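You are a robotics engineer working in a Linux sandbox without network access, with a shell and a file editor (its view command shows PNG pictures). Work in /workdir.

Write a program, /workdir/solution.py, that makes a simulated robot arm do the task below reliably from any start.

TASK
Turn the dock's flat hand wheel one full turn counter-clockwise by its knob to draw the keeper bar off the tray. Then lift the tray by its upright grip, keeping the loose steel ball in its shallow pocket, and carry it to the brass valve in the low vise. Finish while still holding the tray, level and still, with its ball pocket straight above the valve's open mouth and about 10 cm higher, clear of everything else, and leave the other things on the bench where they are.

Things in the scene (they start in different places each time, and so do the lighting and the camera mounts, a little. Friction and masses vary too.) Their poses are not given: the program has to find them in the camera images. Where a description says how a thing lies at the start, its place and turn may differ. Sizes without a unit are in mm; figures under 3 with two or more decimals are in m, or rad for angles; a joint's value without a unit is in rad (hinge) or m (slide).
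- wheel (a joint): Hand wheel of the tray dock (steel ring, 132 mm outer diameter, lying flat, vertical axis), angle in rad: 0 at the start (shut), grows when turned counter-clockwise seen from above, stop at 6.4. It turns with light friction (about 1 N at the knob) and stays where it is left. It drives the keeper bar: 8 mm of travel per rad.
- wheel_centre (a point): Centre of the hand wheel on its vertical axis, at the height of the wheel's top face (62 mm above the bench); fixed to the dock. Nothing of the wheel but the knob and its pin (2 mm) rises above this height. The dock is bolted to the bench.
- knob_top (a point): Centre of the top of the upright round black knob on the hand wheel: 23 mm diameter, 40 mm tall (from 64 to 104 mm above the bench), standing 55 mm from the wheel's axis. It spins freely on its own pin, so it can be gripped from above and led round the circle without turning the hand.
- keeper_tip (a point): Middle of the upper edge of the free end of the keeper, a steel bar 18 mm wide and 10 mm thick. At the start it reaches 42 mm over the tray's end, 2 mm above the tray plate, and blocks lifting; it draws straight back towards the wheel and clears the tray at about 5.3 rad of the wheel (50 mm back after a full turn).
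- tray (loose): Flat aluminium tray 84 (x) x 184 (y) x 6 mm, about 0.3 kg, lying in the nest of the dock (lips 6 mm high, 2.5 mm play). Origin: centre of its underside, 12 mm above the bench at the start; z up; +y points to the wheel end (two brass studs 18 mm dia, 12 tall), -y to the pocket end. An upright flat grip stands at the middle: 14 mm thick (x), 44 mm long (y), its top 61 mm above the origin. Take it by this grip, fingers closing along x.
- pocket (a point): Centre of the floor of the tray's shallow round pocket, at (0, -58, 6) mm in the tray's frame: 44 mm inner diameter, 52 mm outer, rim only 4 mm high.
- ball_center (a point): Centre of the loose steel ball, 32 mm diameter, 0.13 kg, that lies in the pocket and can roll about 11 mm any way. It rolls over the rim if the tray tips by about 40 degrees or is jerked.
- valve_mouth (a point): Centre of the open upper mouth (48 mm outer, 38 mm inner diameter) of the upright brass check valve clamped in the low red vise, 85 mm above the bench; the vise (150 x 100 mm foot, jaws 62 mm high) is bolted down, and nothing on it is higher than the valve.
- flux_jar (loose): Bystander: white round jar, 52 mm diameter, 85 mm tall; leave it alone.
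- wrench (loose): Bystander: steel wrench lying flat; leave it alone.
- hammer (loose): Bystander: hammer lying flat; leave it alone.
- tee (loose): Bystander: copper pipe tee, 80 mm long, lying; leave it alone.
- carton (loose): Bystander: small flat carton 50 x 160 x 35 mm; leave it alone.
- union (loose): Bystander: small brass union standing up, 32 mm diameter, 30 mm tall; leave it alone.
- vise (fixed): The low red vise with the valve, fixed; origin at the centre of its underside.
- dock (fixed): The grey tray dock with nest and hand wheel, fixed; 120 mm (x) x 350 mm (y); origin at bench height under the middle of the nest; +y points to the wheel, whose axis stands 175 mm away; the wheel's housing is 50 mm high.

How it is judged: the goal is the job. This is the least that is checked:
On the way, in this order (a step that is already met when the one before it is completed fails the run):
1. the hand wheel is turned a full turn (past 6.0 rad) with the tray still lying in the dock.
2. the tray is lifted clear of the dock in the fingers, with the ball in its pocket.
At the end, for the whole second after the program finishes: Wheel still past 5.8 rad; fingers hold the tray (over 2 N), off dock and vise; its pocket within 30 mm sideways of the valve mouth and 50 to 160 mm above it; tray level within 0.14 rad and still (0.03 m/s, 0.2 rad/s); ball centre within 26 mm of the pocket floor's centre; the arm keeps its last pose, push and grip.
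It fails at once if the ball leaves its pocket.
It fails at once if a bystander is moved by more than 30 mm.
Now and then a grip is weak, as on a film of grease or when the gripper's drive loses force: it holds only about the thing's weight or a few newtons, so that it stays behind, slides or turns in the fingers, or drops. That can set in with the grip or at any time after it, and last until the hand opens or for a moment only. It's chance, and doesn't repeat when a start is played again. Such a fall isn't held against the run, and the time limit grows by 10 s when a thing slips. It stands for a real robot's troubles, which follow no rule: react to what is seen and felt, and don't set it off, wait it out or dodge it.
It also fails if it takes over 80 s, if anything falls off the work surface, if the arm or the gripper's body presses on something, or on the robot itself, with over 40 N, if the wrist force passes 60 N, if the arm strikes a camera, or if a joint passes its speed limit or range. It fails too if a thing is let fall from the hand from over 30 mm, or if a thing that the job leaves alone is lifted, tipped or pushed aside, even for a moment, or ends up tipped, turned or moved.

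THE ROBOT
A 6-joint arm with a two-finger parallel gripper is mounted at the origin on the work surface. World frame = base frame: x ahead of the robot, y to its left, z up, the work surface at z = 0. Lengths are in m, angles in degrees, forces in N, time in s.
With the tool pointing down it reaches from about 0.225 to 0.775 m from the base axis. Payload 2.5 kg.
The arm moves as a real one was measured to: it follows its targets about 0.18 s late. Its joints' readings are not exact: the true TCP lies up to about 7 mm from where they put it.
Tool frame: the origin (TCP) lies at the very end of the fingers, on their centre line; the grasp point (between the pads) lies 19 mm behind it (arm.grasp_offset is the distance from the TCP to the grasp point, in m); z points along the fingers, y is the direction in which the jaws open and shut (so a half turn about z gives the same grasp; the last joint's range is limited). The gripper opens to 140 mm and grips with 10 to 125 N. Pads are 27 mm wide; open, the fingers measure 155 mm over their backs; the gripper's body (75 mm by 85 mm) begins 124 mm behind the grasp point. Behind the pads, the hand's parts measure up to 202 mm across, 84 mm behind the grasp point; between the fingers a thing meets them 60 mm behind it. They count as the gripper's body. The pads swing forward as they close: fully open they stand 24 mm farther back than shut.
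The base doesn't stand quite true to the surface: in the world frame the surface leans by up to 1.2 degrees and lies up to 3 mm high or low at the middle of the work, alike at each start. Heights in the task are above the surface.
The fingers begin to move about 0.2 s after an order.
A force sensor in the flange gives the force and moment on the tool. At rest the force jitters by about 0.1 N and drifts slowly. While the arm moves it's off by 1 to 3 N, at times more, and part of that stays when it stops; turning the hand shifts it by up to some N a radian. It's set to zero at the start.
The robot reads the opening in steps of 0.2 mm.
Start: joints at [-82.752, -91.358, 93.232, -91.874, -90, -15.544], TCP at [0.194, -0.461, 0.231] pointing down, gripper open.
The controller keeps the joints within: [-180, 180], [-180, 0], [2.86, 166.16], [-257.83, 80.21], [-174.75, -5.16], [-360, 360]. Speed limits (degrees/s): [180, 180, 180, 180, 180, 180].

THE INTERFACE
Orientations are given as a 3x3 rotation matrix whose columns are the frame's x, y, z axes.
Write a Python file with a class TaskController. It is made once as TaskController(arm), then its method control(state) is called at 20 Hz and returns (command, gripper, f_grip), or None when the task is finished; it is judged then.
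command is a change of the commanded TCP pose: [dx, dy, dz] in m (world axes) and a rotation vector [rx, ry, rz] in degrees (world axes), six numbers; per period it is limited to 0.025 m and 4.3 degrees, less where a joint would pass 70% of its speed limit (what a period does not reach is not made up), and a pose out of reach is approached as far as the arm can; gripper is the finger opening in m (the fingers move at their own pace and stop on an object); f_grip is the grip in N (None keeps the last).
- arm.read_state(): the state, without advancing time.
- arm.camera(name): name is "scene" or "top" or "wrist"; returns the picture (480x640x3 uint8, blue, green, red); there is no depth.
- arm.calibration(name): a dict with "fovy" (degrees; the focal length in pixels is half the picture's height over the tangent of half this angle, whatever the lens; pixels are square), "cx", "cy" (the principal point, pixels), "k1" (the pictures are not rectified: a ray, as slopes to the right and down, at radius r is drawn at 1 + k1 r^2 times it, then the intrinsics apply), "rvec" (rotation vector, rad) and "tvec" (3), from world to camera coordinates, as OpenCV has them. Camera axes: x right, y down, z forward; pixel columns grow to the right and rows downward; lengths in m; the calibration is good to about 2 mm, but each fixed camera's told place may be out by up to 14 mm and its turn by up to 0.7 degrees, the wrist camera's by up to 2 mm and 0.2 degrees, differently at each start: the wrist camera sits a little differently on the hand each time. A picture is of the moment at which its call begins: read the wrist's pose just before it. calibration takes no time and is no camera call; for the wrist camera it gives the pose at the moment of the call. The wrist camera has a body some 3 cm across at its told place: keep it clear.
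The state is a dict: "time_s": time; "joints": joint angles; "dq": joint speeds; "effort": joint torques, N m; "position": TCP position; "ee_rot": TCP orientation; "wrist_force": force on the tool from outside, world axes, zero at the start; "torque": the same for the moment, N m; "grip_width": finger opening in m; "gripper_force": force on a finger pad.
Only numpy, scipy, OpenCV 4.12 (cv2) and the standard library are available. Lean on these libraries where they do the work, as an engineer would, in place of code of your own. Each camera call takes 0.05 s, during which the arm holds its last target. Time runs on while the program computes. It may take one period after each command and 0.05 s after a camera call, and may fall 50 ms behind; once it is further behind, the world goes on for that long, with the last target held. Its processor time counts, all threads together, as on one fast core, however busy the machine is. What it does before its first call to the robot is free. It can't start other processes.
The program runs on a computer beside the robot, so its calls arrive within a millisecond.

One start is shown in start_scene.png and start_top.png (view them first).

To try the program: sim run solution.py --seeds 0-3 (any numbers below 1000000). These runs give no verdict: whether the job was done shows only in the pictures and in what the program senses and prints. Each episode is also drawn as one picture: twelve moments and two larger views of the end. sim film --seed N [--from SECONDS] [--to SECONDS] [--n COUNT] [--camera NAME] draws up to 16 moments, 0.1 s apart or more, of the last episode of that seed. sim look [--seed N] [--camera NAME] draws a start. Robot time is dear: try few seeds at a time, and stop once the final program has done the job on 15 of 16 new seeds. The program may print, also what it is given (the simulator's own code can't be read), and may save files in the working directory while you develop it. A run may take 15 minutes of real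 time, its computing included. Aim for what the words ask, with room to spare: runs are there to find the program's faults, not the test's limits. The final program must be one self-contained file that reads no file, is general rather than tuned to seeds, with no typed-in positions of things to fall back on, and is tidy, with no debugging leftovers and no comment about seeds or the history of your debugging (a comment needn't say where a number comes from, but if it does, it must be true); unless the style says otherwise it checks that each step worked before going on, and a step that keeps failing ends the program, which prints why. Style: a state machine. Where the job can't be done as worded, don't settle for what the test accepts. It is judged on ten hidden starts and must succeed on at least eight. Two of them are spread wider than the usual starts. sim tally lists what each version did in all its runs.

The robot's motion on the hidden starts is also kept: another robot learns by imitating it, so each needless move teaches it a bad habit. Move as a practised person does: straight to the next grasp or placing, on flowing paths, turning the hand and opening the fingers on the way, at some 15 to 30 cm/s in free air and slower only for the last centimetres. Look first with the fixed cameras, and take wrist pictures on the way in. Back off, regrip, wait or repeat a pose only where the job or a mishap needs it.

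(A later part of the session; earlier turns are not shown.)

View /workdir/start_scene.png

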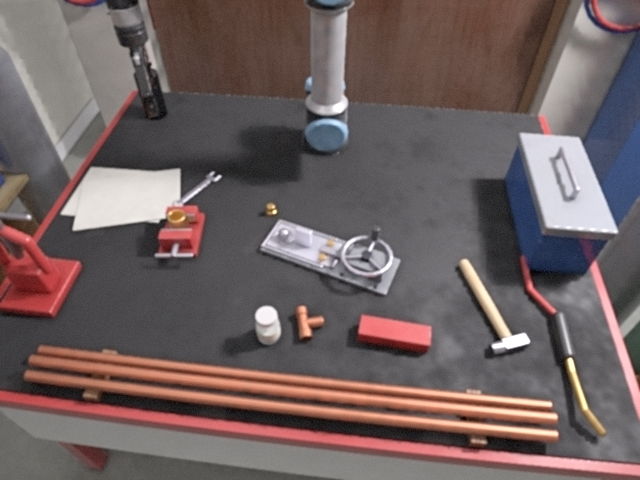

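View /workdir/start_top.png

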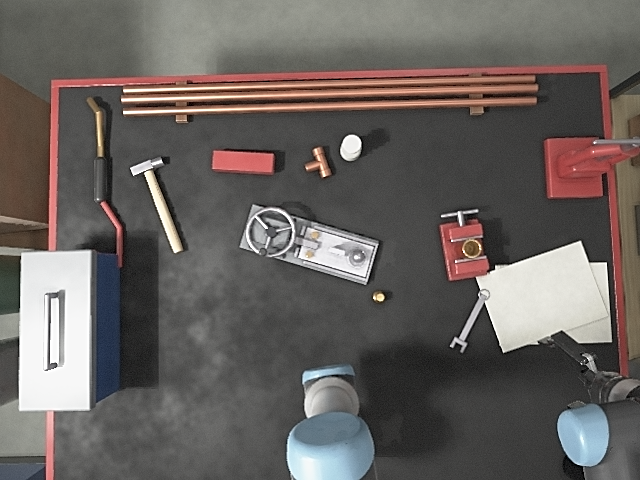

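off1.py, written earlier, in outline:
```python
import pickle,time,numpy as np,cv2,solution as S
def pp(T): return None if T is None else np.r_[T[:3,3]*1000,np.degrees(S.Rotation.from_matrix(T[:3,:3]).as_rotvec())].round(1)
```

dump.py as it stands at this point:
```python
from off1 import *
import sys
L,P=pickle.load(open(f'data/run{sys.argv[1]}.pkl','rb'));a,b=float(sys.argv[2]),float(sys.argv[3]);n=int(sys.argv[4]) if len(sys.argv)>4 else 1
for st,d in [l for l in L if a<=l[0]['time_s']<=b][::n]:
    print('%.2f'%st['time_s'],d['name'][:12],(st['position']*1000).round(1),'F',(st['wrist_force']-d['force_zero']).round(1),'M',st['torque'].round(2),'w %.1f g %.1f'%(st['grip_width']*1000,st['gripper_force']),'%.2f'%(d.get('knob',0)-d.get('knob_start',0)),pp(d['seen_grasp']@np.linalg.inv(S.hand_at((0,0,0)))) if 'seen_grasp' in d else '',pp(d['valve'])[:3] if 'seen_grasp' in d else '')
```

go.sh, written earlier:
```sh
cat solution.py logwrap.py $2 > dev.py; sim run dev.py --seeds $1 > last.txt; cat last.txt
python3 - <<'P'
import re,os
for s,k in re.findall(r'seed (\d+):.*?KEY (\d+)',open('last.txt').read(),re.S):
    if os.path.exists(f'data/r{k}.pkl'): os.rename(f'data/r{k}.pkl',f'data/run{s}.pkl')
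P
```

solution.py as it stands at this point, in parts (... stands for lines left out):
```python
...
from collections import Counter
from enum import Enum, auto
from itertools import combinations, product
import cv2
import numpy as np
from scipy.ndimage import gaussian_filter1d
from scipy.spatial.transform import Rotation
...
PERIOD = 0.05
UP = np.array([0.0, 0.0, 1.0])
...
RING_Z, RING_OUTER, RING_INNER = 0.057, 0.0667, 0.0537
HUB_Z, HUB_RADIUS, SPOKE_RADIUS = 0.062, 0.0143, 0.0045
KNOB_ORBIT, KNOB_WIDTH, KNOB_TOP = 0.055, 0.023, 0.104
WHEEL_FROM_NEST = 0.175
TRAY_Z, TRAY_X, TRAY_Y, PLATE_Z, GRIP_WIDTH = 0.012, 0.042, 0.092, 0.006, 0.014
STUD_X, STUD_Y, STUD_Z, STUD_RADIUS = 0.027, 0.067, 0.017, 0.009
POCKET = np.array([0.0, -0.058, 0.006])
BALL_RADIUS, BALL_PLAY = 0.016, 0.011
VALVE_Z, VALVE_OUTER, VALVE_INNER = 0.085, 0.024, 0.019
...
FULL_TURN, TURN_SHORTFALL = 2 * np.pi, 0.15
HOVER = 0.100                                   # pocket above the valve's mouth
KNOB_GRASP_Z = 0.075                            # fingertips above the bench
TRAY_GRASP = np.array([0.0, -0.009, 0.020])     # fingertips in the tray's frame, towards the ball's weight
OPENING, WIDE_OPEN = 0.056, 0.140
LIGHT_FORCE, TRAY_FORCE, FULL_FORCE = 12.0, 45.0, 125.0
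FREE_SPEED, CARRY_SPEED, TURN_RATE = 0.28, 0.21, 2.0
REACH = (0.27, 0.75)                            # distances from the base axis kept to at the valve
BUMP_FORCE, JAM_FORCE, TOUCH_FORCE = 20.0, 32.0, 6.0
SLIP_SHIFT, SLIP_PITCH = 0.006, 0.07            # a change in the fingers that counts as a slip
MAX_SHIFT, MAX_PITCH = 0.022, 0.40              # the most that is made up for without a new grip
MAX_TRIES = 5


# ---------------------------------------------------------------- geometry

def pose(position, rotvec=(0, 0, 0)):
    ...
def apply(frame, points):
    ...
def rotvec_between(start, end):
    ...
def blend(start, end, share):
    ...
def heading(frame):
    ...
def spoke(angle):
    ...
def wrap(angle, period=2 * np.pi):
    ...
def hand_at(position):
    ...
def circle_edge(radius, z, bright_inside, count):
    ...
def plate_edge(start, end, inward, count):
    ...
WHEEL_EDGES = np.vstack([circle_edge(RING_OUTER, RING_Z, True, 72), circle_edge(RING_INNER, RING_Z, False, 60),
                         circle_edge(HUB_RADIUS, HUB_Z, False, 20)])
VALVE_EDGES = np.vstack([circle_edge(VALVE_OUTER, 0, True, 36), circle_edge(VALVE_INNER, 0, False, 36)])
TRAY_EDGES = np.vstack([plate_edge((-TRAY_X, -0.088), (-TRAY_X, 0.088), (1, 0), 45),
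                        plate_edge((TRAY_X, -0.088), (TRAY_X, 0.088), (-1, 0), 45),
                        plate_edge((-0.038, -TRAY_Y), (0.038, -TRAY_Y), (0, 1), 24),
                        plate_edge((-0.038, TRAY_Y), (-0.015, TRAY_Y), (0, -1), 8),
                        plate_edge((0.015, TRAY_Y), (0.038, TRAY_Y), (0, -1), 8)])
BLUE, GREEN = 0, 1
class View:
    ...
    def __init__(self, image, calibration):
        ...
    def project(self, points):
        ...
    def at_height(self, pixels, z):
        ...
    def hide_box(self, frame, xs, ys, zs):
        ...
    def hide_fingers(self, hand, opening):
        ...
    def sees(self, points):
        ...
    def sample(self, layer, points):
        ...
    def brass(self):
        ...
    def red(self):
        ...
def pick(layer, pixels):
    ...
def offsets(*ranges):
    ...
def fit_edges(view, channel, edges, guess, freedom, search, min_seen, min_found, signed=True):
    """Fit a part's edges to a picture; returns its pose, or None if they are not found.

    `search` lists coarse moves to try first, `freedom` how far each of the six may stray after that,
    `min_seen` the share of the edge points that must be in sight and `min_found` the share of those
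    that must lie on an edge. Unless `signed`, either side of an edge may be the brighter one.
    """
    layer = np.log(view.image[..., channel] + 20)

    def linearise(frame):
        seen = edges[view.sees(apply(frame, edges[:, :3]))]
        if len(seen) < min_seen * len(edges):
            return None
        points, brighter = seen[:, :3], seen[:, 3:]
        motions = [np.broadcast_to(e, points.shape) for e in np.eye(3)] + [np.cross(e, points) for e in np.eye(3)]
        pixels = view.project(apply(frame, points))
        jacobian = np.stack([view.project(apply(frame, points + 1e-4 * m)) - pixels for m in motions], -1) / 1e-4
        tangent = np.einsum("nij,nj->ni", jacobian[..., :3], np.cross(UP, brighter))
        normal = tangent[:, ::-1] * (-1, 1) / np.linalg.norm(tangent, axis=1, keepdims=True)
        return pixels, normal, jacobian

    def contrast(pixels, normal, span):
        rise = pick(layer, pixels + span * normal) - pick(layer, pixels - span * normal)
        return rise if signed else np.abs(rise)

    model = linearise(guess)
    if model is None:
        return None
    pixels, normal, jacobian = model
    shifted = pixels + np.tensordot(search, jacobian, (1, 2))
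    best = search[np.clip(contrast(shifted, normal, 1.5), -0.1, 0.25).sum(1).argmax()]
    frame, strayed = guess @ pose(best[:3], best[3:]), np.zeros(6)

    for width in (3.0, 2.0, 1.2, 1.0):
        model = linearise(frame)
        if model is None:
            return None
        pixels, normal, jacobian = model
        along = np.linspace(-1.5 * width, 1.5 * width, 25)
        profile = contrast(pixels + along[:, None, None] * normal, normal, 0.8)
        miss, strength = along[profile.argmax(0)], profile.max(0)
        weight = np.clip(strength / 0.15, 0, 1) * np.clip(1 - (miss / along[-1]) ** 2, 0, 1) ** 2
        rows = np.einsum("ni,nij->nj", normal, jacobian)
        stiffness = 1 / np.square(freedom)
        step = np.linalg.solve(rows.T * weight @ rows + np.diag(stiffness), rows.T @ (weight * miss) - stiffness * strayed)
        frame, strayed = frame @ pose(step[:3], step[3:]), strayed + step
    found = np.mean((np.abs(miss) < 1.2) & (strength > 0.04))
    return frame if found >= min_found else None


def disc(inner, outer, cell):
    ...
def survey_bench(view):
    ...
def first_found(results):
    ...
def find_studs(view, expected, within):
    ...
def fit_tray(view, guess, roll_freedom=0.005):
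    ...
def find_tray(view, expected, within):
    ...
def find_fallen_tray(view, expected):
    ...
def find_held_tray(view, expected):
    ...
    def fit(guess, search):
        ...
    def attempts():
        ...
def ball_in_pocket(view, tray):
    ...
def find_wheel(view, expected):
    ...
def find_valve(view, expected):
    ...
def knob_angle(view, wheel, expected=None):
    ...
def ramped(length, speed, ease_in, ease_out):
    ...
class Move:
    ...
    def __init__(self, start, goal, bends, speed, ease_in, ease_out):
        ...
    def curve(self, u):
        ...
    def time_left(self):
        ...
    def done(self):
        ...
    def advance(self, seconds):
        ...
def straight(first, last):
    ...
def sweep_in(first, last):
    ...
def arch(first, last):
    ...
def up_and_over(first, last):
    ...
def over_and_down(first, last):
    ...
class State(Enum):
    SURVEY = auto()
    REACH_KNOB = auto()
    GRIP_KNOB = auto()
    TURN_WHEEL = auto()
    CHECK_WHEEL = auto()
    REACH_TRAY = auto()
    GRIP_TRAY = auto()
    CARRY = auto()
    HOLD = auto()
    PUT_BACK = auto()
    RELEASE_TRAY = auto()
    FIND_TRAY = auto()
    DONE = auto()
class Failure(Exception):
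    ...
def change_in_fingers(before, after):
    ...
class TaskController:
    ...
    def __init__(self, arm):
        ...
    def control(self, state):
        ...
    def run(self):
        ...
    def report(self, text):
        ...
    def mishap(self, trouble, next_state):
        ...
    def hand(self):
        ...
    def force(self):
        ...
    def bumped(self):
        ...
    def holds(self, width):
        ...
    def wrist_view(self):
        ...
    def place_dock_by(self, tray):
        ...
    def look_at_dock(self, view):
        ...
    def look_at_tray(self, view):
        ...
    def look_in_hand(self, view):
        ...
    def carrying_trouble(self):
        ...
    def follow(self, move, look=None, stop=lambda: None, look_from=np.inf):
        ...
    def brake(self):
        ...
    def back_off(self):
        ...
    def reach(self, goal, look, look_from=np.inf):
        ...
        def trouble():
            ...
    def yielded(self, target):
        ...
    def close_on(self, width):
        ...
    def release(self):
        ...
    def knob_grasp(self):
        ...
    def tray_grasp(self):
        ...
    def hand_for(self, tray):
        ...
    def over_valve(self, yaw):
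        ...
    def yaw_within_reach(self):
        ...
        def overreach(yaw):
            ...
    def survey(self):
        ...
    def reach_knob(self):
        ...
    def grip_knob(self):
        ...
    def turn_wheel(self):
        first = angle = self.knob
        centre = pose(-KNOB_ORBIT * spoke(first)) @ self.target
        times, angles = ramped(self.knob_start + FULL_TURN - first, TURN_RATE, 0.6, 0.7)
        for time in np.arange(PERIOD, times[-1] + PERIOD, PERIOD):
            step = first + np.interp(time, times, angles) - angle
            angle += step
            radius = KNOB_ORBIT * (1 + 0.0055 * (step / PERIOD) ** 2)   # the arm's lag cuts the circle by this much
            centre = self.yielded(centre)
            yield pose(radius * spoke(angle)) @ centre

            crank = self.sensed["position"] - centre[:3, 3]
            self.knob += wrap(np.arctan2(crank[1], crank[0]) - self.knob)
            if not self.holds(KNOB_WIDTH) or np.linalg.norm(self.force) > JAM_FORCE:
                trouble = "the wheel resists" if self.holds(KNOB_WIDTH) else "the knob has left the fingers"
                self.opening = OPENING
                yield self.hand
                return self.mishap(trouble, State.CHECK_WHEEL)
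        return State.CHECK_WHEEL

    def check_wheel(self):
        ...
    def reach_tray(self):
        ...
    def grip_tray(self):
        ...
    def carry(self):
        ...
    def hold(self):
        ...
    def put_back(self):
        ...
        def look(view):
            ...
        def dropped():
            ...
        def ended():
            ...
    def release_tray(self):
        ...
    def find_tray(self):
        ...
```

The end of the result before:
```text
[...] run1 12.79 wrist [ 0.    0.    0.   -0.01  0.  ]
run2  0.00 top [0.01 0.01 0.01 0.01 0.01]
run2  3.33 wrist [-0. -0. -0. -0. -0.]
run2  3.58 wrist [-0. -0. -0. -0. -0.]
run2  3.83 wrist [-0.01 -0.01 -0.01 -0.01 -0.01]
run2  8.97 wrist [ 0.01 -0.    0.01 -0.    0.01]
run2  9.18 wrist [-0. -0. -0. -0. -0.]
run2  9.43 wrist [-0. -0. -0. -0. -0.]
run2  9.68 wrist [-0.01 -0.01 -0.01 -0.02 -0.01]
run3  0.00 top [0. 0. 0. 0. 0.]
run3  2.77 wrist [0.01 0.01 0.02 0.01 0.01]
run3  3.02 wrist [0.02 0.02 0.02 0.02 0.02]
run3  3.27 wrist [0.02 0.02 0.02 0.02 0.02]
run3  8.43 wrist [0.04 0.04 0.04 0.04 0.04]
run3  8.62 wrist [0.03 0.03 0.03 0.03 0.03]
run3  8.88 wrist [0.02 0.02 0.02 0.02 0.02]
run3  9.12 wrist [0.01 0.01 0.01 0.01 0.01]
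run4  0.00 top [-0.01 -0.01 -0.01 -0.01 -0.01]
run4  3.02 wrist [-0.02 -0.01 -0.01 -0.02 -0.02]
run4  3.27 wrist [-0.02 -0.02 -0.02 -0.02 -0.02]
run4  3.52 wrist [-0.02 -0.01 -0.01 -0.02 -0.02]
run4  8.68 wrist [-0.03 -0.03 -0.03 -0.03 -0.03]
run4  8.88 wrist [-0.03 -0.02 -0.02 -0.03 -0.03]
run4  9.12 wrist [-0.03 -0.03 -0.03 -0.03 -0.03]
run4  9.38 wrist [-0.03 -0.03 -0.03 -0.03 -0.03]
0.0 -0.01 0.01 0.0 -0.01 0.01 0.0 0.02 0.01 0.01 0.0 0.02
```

```bash
cd /workdir; sed -i 's/ramped(self.knob_start + FULL_TURN - first, TURN_RATE/ramped(max(self.knob_start + FULL_TURN - first, 0.01), TURN_RATE/' solution.py
cat > brief.sh <<'E'
grep -vE "KEY|printed|drawn|s  [A-Z_]+$" last.txt | sed 's/peaks (.*limit)://'
E
bash go.sh 5-12 >/dev/null; bash brief.sh
```

```text
seed 5: ran (16.05 s, 0.1 s of it while the program computed)
   {'wrist_N': 12.26, 'joint_speed': 0.38}
      8.80 s  the wheel has turned 6.29 rad
     14.70 s  done: pocket 99 mm above the valve, 1 mm aside, tilt 0.1 degrees
seed 6: ran (14.92 s, 0.07 s of it while the program computed)
   {'wrist_N': 9.22, 'joint_speed': 0.4}
      8.47 s  the wheel has turned 6.27 rad
     13.57 s  done: pocket 99 mm above the valve, 0 mm aside, tilt 0.3 degrees
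seed 7: ran (15.23 s, 0.08 s of it while the program computed)
   {'wrist_N': 18.74, 'joint_speed': 0.41}
      8.43 s  the wheel has turned 6.31 rad
     13.88 s  done: pocket 98 mm above the valve, 1 mm aside, tilt 0.6 degrees
seed 8: ran (15.59 s, 0.09 s of it while the program computed)
   {'wrist_N': 13.18, 'joint_speed': 0.41}
      8.89 s  the wheel has turned 6.30 rad
     14.24 s  done: pocket 100 mm above the valve, 1 mm aside, tilt 0.7 degrees
seed 9: ran (15.66 s, 0.06 s of it while the program computed)
   {'wrist_N': 12.81, 'joint_speed': 0.33}
      8.91 s  the wheel has turned 6.28 rad
     14.31 s  done: pocket 100 mm above the valve, 1 mm aside, tilt 0.2 degrees
seed 10: ran (15.36 s, 0.06 s of it while the program computed)
   {'wrist_N': 25.12, 'joint_speed': 0.36}
      8.76 s  the wheel has turned 6.27 rad
     14.01 s  done: pocket 95 mm above the valve, 2 mm aside, tilt 0.1 degrees
seed 11: ran (15.97 s, 0.07 s of it while the program computed)
   {'wrist_N': 11.44, 'joint_speed': 0.46}
      8.62 s  the wheel has turned 6.29 rad
     14.62 s  done: pocket 101 mm above the valve, 1 mm aside, tilt 0.3 degrees
seed 12: ran (16.43 s, 0.08 s of it while the program computed)
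   {'wrist_N': 16.59, 'joint_speed': 0.33}
      9.08 s  the wheel has turned 6.28 rad
     15.08 s  done: pocket 102 mm above the valve, 1 mm aside, tilt 1.1 degrees
8 run
```

```bash
cd /workdir; cat > stats.py <<'E'
from off1 import *
import sys
for s in sys.argv[1:]:
    L,P=pickle.load(open(f'data/run{s}.pkl','rb'))
    g=[];last=None
    for st,d in L:
        if d['name'] in('CARRY','HOLD') and (last is None or (d['seen_grasp']!=last).any()): last=d['seen_grasp'];g.append(pp(last@np.linalg.inv(S.hand_at(S.TRAY_GRASP))))
    g=np.array(g);c=[d for st,d in L if d['name']=='CARRY']
    print(s,'valve seen',c[-1]['valve_seen'],(pp(c[-1]['valve'])-pp(c[0]['valve']))[:3],'wheel',[d for st,d in L if d['name']=='GRIP_KNOB'][0]['wheel_seen'],'x',g[-1,0],'z',g[1:,2],'pitch',g[:,3].min(),g[:,3].max())
E
python3 stats.py 5 6 7 8 9 10 11 12; python3 - <<'E'
from off1 import *
im=np.full((700,1500,3),255,np.uint8)
for k,s in enumerate((7,11)):
    L,P=pickle.load(open(f'data/run{s}.pkl','rb'))
    t=np.array([a['time_s'] for a,b in L]);p=np.array([a['position'] for a,b in L]);v=np.linalg.norm(np.diff(p,axis=0),axis=1)/np.diff(t)
    y0=330+350*k
    for y in(0,.1,.2,.3):cv2.line(im,(0,int(y0-y*1000)),(1500,int(y0-y*1000)),(200,200,200))
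    cv2.polylines(im,[np.c_[t[1:]*100,y0-v*1000].astype(np.int32)],False,(0,0,200),2)
    cv2.polylines(im,[np.c_[t*100,y0-p[:,2]*1000].astype(np.int32)],False,(200,0,0),1)
cv2.imwrite('pics/e.png',im)
E
```

View /workdir/pics/e.png

```text
5 valve seen True [ 4.5 -8.8 -4. ] wheel True x 0.2 z [ 0.2 -0.3  1.6 -2.1 -0.2  1.4  1.3  0.6  0.7  0.1 -0.   0.2  0.   0.1] pitch -0.1 1.3
6 valve seen False [0. 0. 0.] wheel True x 0.0 z [ 0.1 -0.3  1.9  2.8  0.1  1.2  0.9  1.   1.1 -0.1 -0.2] pitch -0.8 0.7
7 valve seen True [ 3.8 -5.2 -2.2] wheel True x -0.8 z [ 0.5 -0.2  0.9  0.9  1.   2.3  3.1 -0.1 -0.7  0.1  0.9  1.1] pitch -1.7 0.7
8 valve seen True [ 0.7 -6.6  0.2] wheel True x -0.8 z [-0.7 -0.8  0.   1.9 -0.7  0.8  1.6  0.4 -1.3 -1.7 -1.6 -1.5] pitch -1.2 3.0
9 valve seen True [ 4.  -4.1  1.4] wheel True x 0.3 z [-0.3 -0.2  0.9  1.2  0.7  0.4  1.6  0.3 -0.2 -0.2 -0.1 -0.3] pitch 0.0 2.3
10 valve seen True [ 1.1 -5.7 -1.5] wheel True x -1.5 z [ 0.9  0.7  0.9  2.3 -0.7  4.   4.2  3.6  4.3  4.3  4.8  4.8] pitch -1.2 0.1
11 valve seen True [ -1.5 -12.1  -4.1] wheel True x 0.7 z [-0.5 -0.6  1.   0.8  0.4  0.2  0.4 -1.5 -1.6 -1.5 -1.4 -1.6 -1.1 -1.1 -1.2] pitch -0.4 1.7
12 valve seen True [  6.2 -12.4  -0.6] wheel True x -0.7 z [-0.2  0.2  1.   1.9 -0.  -2.1 -1.5 -1.4 -1.4 -1.3 -1.1 -1.3 -0.9 -1.2] pitch 0.0 1.7
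```

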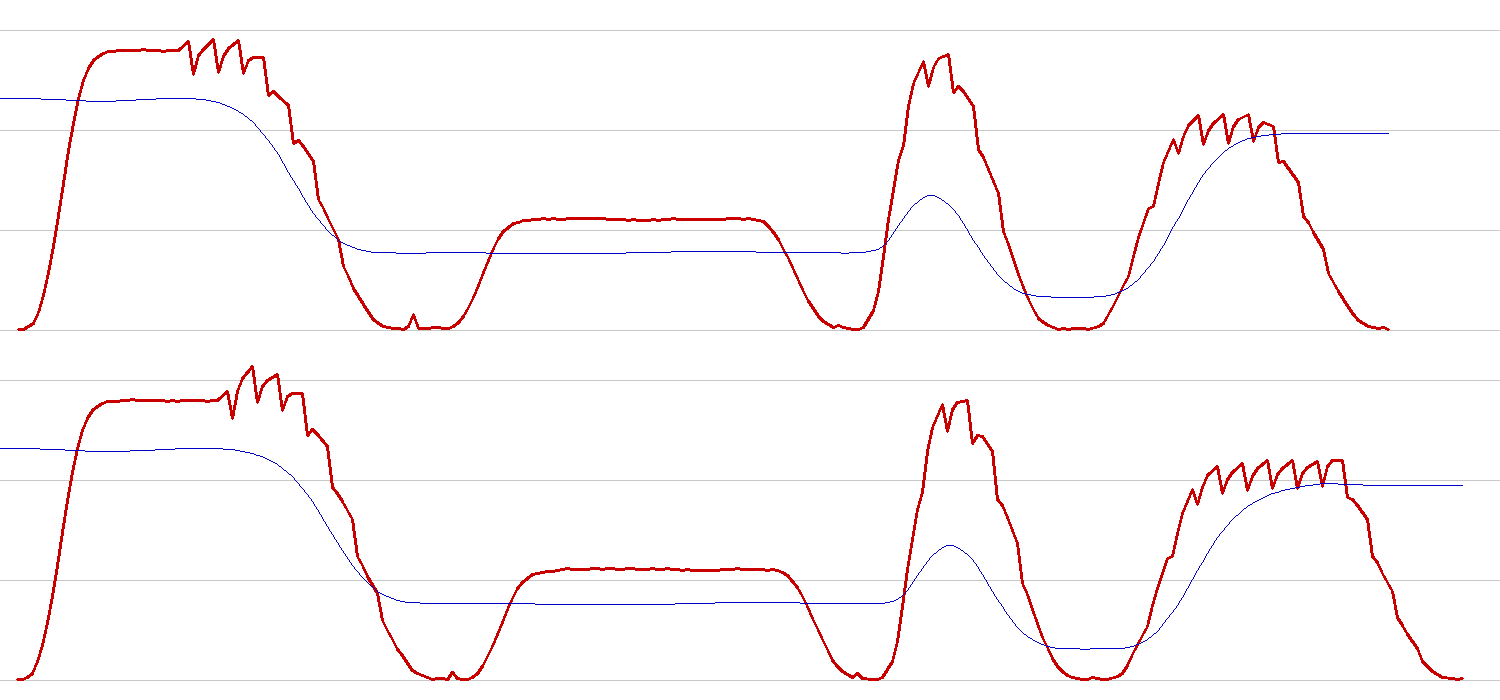

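```bash
cd /workdir; cat > off7.py <<'E'
from off1 import *
ims=[]
for s,idx in((10,(1,4,6,-1)),(8,(0,2,3,5)),(6,(4,5,6,7))):
    L,P=pickle.load(open(f'data/run{s}.pkl','rb'));P=[p for p in P if p[4]['name'] in('CARRY','HOLD')]
    for i in idx:
        im,c,st,n,d=P[i];v,H=mk((im,c,st));T=S.find_held_tray(v,H@np.linalg.inv(d['seen_grasp']))
        im=im.copy()
        pts=S.apply(T,S.TRAY_EDGES[::2,:3])
        for q in v.project(np.vstack([pts[v.sees(pts)],S.apply(d['valve'],S.VALVE_EDGES[:36,:3])])):cv2.circle(im,tuple(np.round(q).astype(int).tolist()),0,(0,255,0),-1)
        cv2.putText(im,str(pp(np.linalg.inv(T)@H@np.linalg.inv(S.hand_at(S.TRAY_GRASP)))[:4]),(70,380),0,.6,(0,255,0),2)
        ims.append(im[:400,50:530])
cv2.imwrite('pics/e.png',np.vstack([np.hstack(ims[i:i+4]) for i in range(0,12,4)]))
E
python3 off7.py
```

View /workdir/pics/e.png

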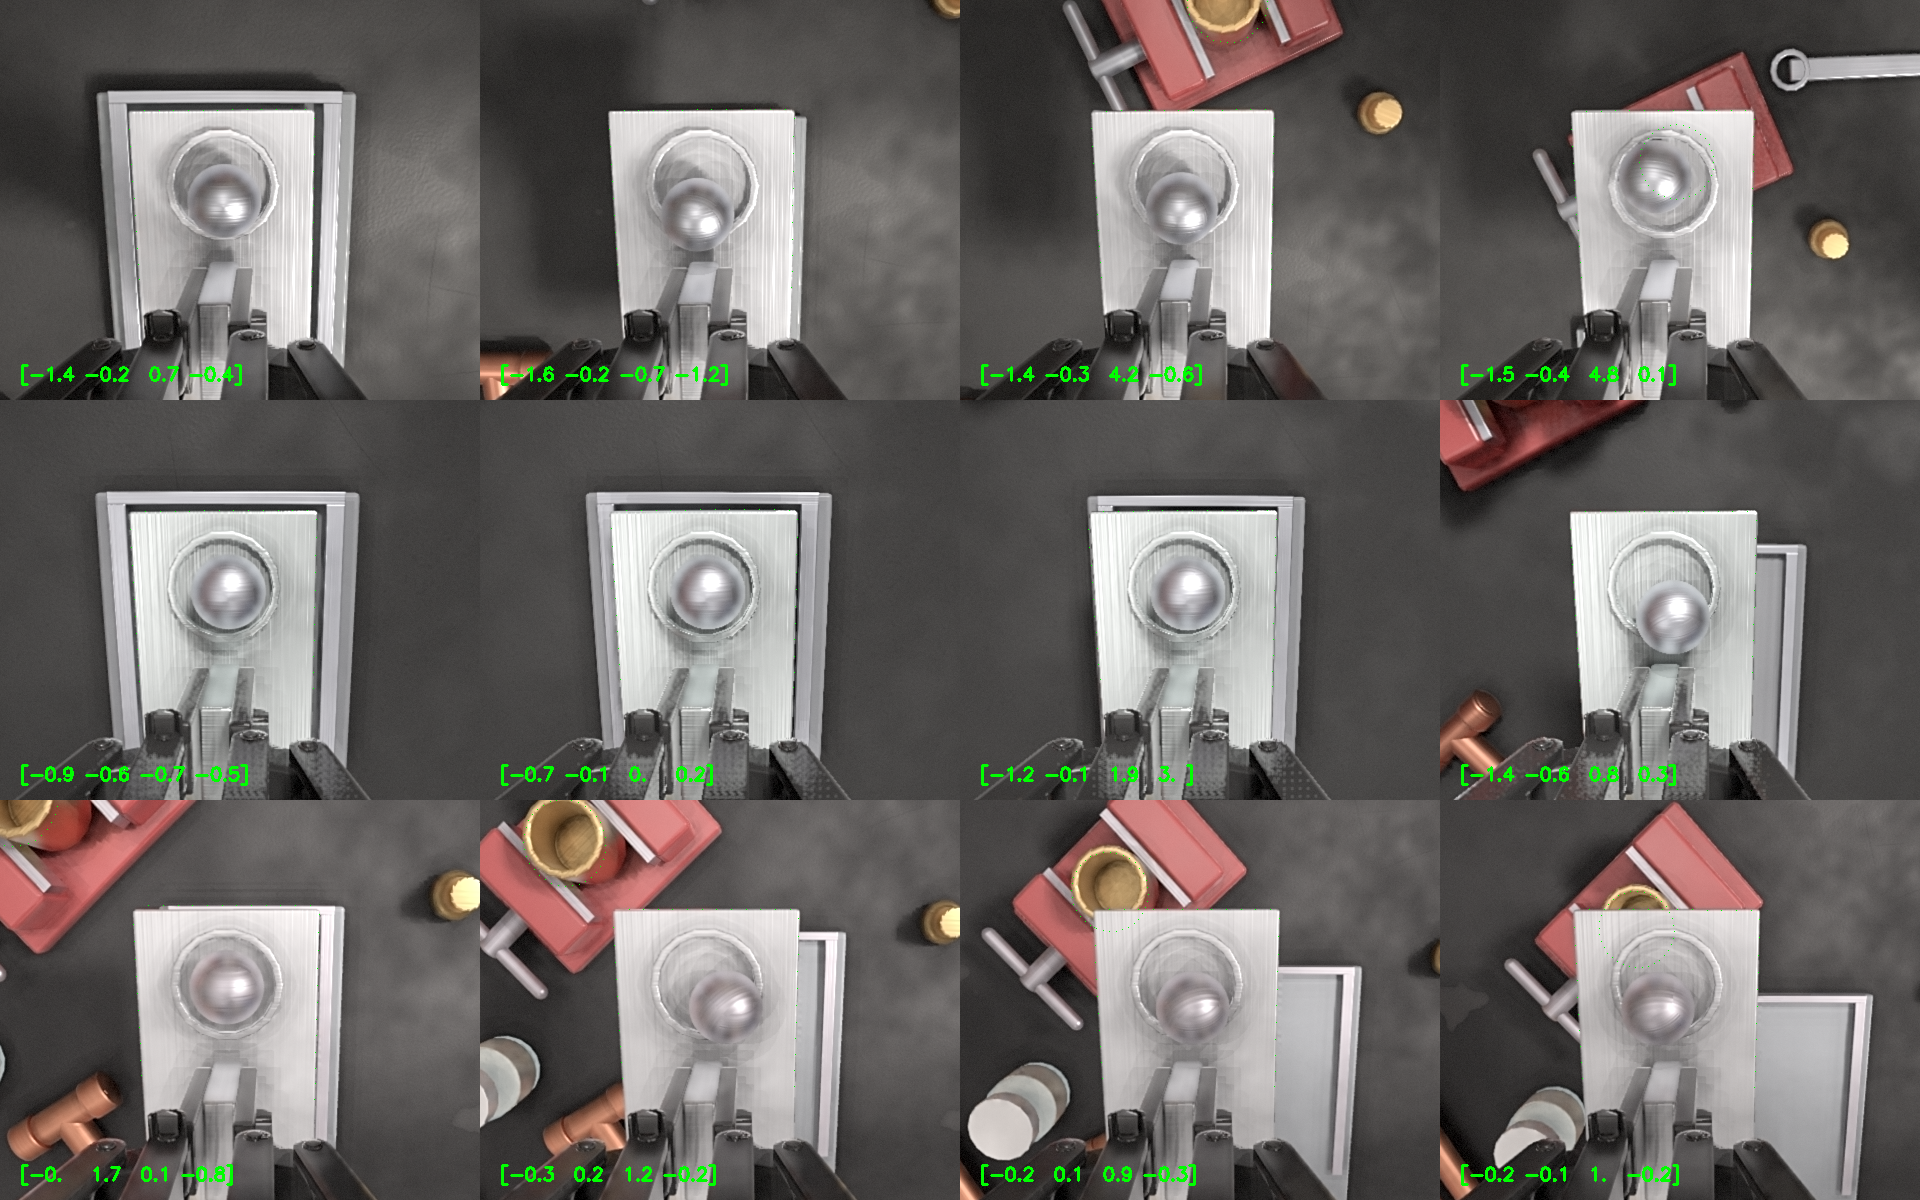

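```bash
cd /workdir; export OPENBLAS_NUM_THREADS=1; python3 dump.py 10 11.9 12.8; sed 's/^    return frame if found >= min_found else None/    global FOUND;FOUND=(round(found,2),round(len(miss)\/len(edges),2));return frame/' solution.py > soldbg.py; cat > off8.py <<'E'
from off1 import *
import soldbg as D
for s in range(5,13):
    L,P=pickle.load(open(f'data/run{s}.pkl','rb'));P=[p for p in P if p[4]['name'] in('CARRY','HOLD')];V0=P[0][4]['valve']
    for im,c,st,n,d in P:
        v,H=mk((im,c,st));T=H@np.linalg.inv(d['seen_grasp']);v.hide_box(T,(-.045,.045),(-.095,.095),(0,.006));o=[]
        for ro,ri in((.024,.019),(.0245,.019),(.025,.0185)):
            E=np.vstack([S.circle_edge(ro,0,True,36),S.circle_edge(ri,0,False,36)])
            F=D.fit_edges(v,1,E,V0,(.003,.003,.004,1e-5,1e-5,1e-5),S.offsets((0,.024,.001),(1,.024,.001)),.45,0)
            if F is not None:o+=[(pp(F)-pp(V0))[:3],tuple(map(float,D.FOUND))]
        if o: print(s,'%.2f'%st['time_s'],*o)
E
python3 off8.py
```

```text
11.91 CARRY [549.6 -17.7  76.5] F [-1.   0.4 -7.1] M [-0.05 -0.04 -0.03] w 13.0 g 43.9 6.27 [-1.6 -9.1 20.9  0.1 -0.  -0.2] [ 475.5 -243.3   85. ]
11.96 CARRY [549.4 -18.6  84.8] F [ 0.7 -0.1 -7.4] M [-0.03 -0.07 -0.05] w 13.0 g 43.9 6.27 [-1.8 -9.3 22.3 -0.1 -0.  -0.3] [ 475.5 -243.3   85. ]
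12.06 CARRY [548.7 -21.4 103.6] F [-0.3  0.3 -5.5] M [-0.07 -0.13 -0.04] w 13.0 g 43.9 6.27 [-1.8 -9.3 22.3 -0.1 -0.  -0.3] [ 475.5 -243.3   85. ]
12.11 CARRY [548.  -23.2 112.3] F [-0.1  1.4 -7.1] M [ 0.07 -0.03 -0.03] w 13.0 g 43.9 6.27 [-1.8 -9.3 22.3 -0.1 -0.  -0.3] [ 475.5 -243.3   85. ]
12.16 CARRY [547.  -25.7 121.5] F [ 1.3  0.2 -6.2] M [ 0.06 -0.07 -0.03] w 13.0 g 43.9 6.27 [-1.8 -9.3 22.3 -0.1 -0.  -0.3] [ 475.5 -243.3   85. ]
12.21 CARRY [545.8 -29.2 131.1] F [ 1.  -0.6 -6.1] M [ 0.1  -0.1  -0.05] w 13.0 g 43.9 6.27 [-1.7 -8.8 19.5 -1.2 -0.  -0.4] [ 475.5 -243.3   85. ]
12.31 CARRY [542.4 -39.1 149.8] F [-0.8 -1.  -4.9] M [-0.14 -0.07 -0.02] w 13.0 g 43.9 6.27 [-1.7 -8.8 19.5 -1.2 -0.  -0.4] [ 475.5 -243.3   85. ]
12.36 CARRY [540.3 -44.4 157.2] F [ 1.2  1.2 -6.7] M [ 0.2  -0.06 -0.04] w 13.0 g 43.9 6.27 [-1.7 -8.8 19.5 -1.2 -0.  -0.4] [ 475.5 -243.3   85. ]
12.41 CARRY [537.7 -51.1 164.2] F [ 0.3  1.  -4.1] M [ 0.06 -0.25 -0.06] w 13.0 g 44.0 6.27 [-1.7 -8.8 19.5 -1.2 -0.  -0.4] [ 475.5 -243.3   85. ]
12.46 CARRY [535.  -58.8 170.6] F [-1.4  1.  -4.2] M [ 0.08 -0.07 -0.06] w 13.0 g 39.5 6.27 [-1.5 -9.2 24.1 -0.4 -0.  -0.3] [ 475.5 -243.3   85. ]
12.56 CARRY [528.4 -76.3 180.8] F [-1.9 -1.1 -5.2] M [-0.24  0.01 -0.04] w 12.6 g 49.1 6.27 [-1.5 -9.2 24.1 -0.4 -0.  -0.3] [ 475.5 -243.3   85. ]
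12.61 CARRY [525.3 -84.3 184.4] F [-0.8  1.6 -6.1] M [ 0.11 -0.07 -0.05] w 12.6 g 49.1 6.27 [-1.5 -9.2 24.1 -0.4 -0.  -0.3] [ 475.5 -243.3   85. ]
12.66 CARRY [522.  -93.1 187.4] F [ 0.1  0.1 -6.7] M [-0.   -0.03 -0.05] w 12.6 g 49.1 6.27 [-1.5 -9.2 24.1 -0.4 -0.  -0.3] [ 475.5 -243.3   85. ]
12.71 CARRY [ 518.6 -102.1  189.9] F [ 0.1  0.6 -5.3] M [ 0.01 -0.04 -0.03] w 12.6 g 49.1 6.27 [-1.4 -9.1 24.3 -0.6 -0.  -0.4] [ 475.5 -243.3   85. ]
5 13.50 [ 4.5 -8.8 -4. ] (0.89, 0.9) [ 4.2 -9.1 -5.2] (0.57, 0.9) [ 4.2 -9.  -1.6] (0.38, 0.9)
5 13.75 [ 3.9 -8.1 -2. ] (0.87, 0.54) [ 3.9 -7.7 -0.8] (0.74, 0.54) [ 3.5 -6.3 -0.1] (0.5, 0.53)
6 12.18 [-1.1 -3.6  1.1] (0.51, 0.82) [-1.7 -3.   3.1] (0.49, 0.82) [-2.  -1.7  4.1] (0.39, 0.85)
6 12.43 [-1.2 -4.8 -2.1] (0.51, 0.71) [-2.6 -3.2  4.5] (0.4, 0.69) [-2.1 -1.6  1.5] (0.42, 0.67)
7 12.38 [ 3.8 -5.2 -2.2] (0.89, 0.9) [ 4.  -5.4 -2.6] (0.74, 0.9) [ 0.9 -3.7  5.3] (0.48, 0.89)
7 12.63 [ 3.3 -5.4 -2.4] (0.84, 0.93) [ 3.5 -5.4 -3.3] (0.78, 0.93) [ 0.9 -4.4  5.1] (0.44, 0.89)
8 12.84 [ 1.4 -7.1 -0.5] (0.86, 0.58) [ 1.  -6.9  1.1] (0.67, 0.58) [ 0.6 -5.6  3.4] (0.57, 0.61)
8 13.09 [ 0.6 -6.5  0.8] (0.75, 0.78) [ 0.6 -6.4  1.3] (0.67, 0.76) [ 1.1 -5.8  1.3] (0.43, 0.75)
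9 13.11 [ 4.  -4.1  1.4] (0.84, 0.69) [ 4.  -4.3  1. ] (0.78, 0.69) [ 3.8 -5.4  0.6] (0.42, 0.69)
9 13.36 [ 3.4 -3.7  1.2] (0.88, 0.6) [ 3.8 -3.4  1.2] (0.69, 0.58) [ 4.5 -4.1 -0.3] (0.44, 0.6)
10 12.96 [ 1.1 -5.7 -1.5] (0.66, 0.93) [ 1.2 -5.3  0. ] (0.56, 0.92) [ 2.9 -3.7 -2. ] (0.39, 0.89)
11 13.07 [ -1.5 -12.1  -4.1] (0.61, 0.86) [ -0.9 -13.3  -6.9] (0.7, 0.89) [ -1.4 -13.4  -5.6] (0.68, 0.86)
11 13.32 [ -2.  -12.1  -5.2] (0.67, 1.0) [ -1.5 -12.9  -7.7] (0.68, 1.0) [ -1.5 -13.3  -8. ] (0.69, 1.0)
12 14.03 [  6.2 -12.4  -0.4] (0.68, 0.9) [  6.6 -12.7  -2.2] (0.52, 0.9) [  7.7 -12.7  -4.8] (0.43, 0.9)
```

```bash
cd /workdir; export OPENBLAS_NUM_THREADS=1; sed -i 's/((.024,.019),(.0245,.019),(.025,.0185))/((.024,.0195),(.0235,.0195),(.024,.02))/' off8.py; python3 off8.py; sed 's/V0=P\[0\]\[4\]\[.valve.\]/V0=S.pose((-.05,.02,0))@P[0][4]["valve"]/' off8.py > off9.py; echo NEG; python3 off9.py | grep -oE "\(0\.[0-9]+" | sort | tail -4
python3 - <<'E'
s=open('solution.py').read()
s=s.replace("SLIP_SHIFT, SLIP_PITCH = 0.006, 0.07 ","SLIP_SHIFT, SLIP_PITCH = 0.007, 0.09 ")
open('solution.py','w').write(s)
E
cat > tamper.py <<'E'

_MODES={'471447':(.0141,0,22),'843366':(.01415,.008,20),'868897':(.0140,.012,20),'808620':(.0142,-.009,34)}
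def _tamper(s,r,st):
    if r is None: return r
    wid,y,n0=_MODES[s.key];c,w,f=r;s.n=getattr(s,'n',Counter());s.n[s.name]+=1;n=s.n['CARRY']
    TRAY_GRASP[1]=y if s.tries[State.RELEASE_TRAY]+s.tries[State.FIND_TRAY]==0 else -.009
    if s.tries[State.GRIP_TRAY]==1 and s.name in('CARRY','PUT_BACK','HOLD') and n>n0: w=wid
    return c,w,f
TaskController.tamper=_tamper
E
bash go.sh 5-8 tamper.py | grep -vE "KEY|printed|drawn|KNOB|WHEEL|SURVEY"
```

```text
5 13.50 [ 5.2 -9.4 -8.3] (0.95, 0.9) [ 4.8 -8.8 -5.4] (0.99, 0.93) [  5.7 -10.  -12.1] (0.99, 0.93)
5 13.75 [ 4.1 -7.9 -3.2] (0.95, 0.53) [ 4.5 -7.8 -4.9] (0.95, 0.53)
6 12.18 [-0.6 -4.4 -1.6] (0.62, 0.81) [-1.3 -4.   0.2] (0.67, 0.81) [-0.4 -5.1 -3.9] (0.67, 0.81)
6 12.43 [-1.9 -3.9  0.2] (0.64, 0.69) [-1.9 -4.2 -0.7] (0.76, 0.69) [-1.4 -4.3 -3.5] (0.7, 0.69)
7 12.38 [ 5.6 -6.  -6.9] (0.95, 0.9) [ 4.7 -5.5 -4.6] (0.95, 0.92) [  6.9  -6.5 -10. ] (0.91, 0.92)
7 12.63 [ 4.2 -5.7 -6.2] (0.91, 0.92) [ 3.4 -5.5 -3.3] (0.92, 0.92) [ 5.  -6.  -9.2] (0.92, 0.92)
8 12.84 [ 2.1 -7.9 -3.5] (0.86, 0.58) [ 2.2 -7.6 -3.7] (0.83, 0.58) [ 2.3 -8.3 -3.9] (0.76, 0.58)
8 13.09 [ 1.6 -7.2 -5.5] (0.82, 0.78) [ 1.4 -7.3 -5. ] (0.91, 0.78) [  2.3  -7.8 -10.8] (0.91, 0.78)
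9 13.11 [ 4.6 -4.7 -2.8] (0.9, 0.71) [ 4.3 -4.4 -1.3] (0.92, 0.71) [ 5.  -5.4 -6. ] (0.9, 0.71)
9 13.36 [ 3.8 -3.8 -2.4] (0.9, 0.58) [ 3.5 -3.8 -0.3] (0.95, 0.6) [ 3.8 -3.6 -4. ] (0.93, 0.58)
10 12.96 [ 1.2 -6.  -5.8] (0.88, 0.93) [ 1.2 -5.8 -3.3] (0.93, 0.93) [ 1.3 -6.3 -9.9] (0.93, 0.93)
11 13.07 [ -0.8 -13.   -7.9] (0.61, 0.86) [ -1.5 -11.8  -5.5] (0.6, 0.9) [ -0.9 -13.   -8.4] (0.52, 0.86)
11 13.32 [ -1.7 -12.5  -7.5] (0.58, 1.0) [ -2.5 -11.6  -4.4] (0.53, 1.0) [ -2.  -12.3  -6.3] (0.47, 1.0)
12 14.03 [  6.3 -12.7  -4.3] (0.83, 0.9) [  6.2 -12.8  -2.9] (0.82, 0.9) [  6.6 -13.   -8.2] (0.84, 0.89)
NEG
(0.36
(0.37
(0.39
(0.42
seed 5: ran (19.92 s, 0.07 s of it while the program computed)
  peaks (forces smoothed over 0.04 s; joint_speed as a share of its limit): {'wrist_N': 11.47, 'joint_speed': 0.38}
      8.78 s  the wheel has turned 6.29 rad
      8.78 s  REACH_TRAY
     10.62 s  GRIP_TRAY
     11.07 s  CARRY
     11.97 s  the tray slipped by 23 mm and 1 degrees
     12.22 s  the tray has left the fingers
     12.22 s  PUT_BACK
     12.22 s  the tray has dropped
     12.22 s  FIND_TRAY
     13.07 s  REACH_TRAY
     14.53 s  GRIP_TRAY
     14.97 s  CARRY
     18.23 s  HOLD
     18.57 s  done: pocket 100 mm above the valve, 1 mm aside, tilt 0.1 degrees
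seed 6: ran (14.97 s, 0.07 s of it while the program computed)
  peaks (forces smoothed over 0.04 s; joint_speed as a share of its limit): {'wrist_N': 9.22, 'joint_speed': 0.4}
      8.47 s  the wheel has turned 6.27 rad
      8.47 s  REACH_TRAY
     10.28 s  GRIP_TRAY
     10.72 s  CARRY
     12.62 s  the tray is not to be seen in the fingers
     12.62 s  PUT_BACK
     12.72 s  the tray has dropped
     12.72 s  FIND_TRAY
     13.62 s  giving up in FIND_TRAY: the ball has left its pocket
seed 7: ran (14.92 s, 0.07 s of it while the program computed)
  peaks (forces smoothed over 0.04 s; joint_speed as a share of its limit): {'wrist_N': 18.34, 'joint_speed': 0.41}
      8.43 s  the wheel has turned 6.30 rad
      8.43 s  REACH_TRAY
     10.22 s  GRIP_TRAY
     10.68 s  CARRY
     12.57 s  the tray is not to be seen in the fingers
     12.57 s  PUT_BACK
     12.68 s  the tray has dropped
     12.68 s  FIND_TRAY
     13.57 s  giving up in FIND_TRAY: the ball has left its pocket
seed 8: ran (19.83 s, 0.08 s of it while the program computed)
  peaks (forces smoothed over 0.04 s; joint_speed as a share of its limit): {'wrist_N': 12.91, 'joint_speed': 0.41}
      8.88 s  the wheel has turned 6.30 rad
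      8.88 s  REACH_TRAY
     10.73 s  GRIP_TRAY
     11.18 s  CARRY
     13.88 s  HOLD
     14.03 s  the grip has lost its force
     14.03 s  PUT_BACK
     14.18 s  the tray has dropped
     14.18 s  FIND_TRAY
     14.88 s  the tray is not to be seen
     14.88 s  FIND_TRAY
     15.53 s  the tray is not to be seen
     15.53 s  FIND_TRAY
     16.38 s  the tray is not to be seen
     16.38 s  FIND_TRAY
     17.38 s  the tray is not to be seen
     17.38 s  FIND_TRAY
     18.48 s  the tray is not to be seen
     18.48 s  giving up in FIND_TRAY: 5 tries were not enough; last trouble: the tray is not to be seen
4 run
```

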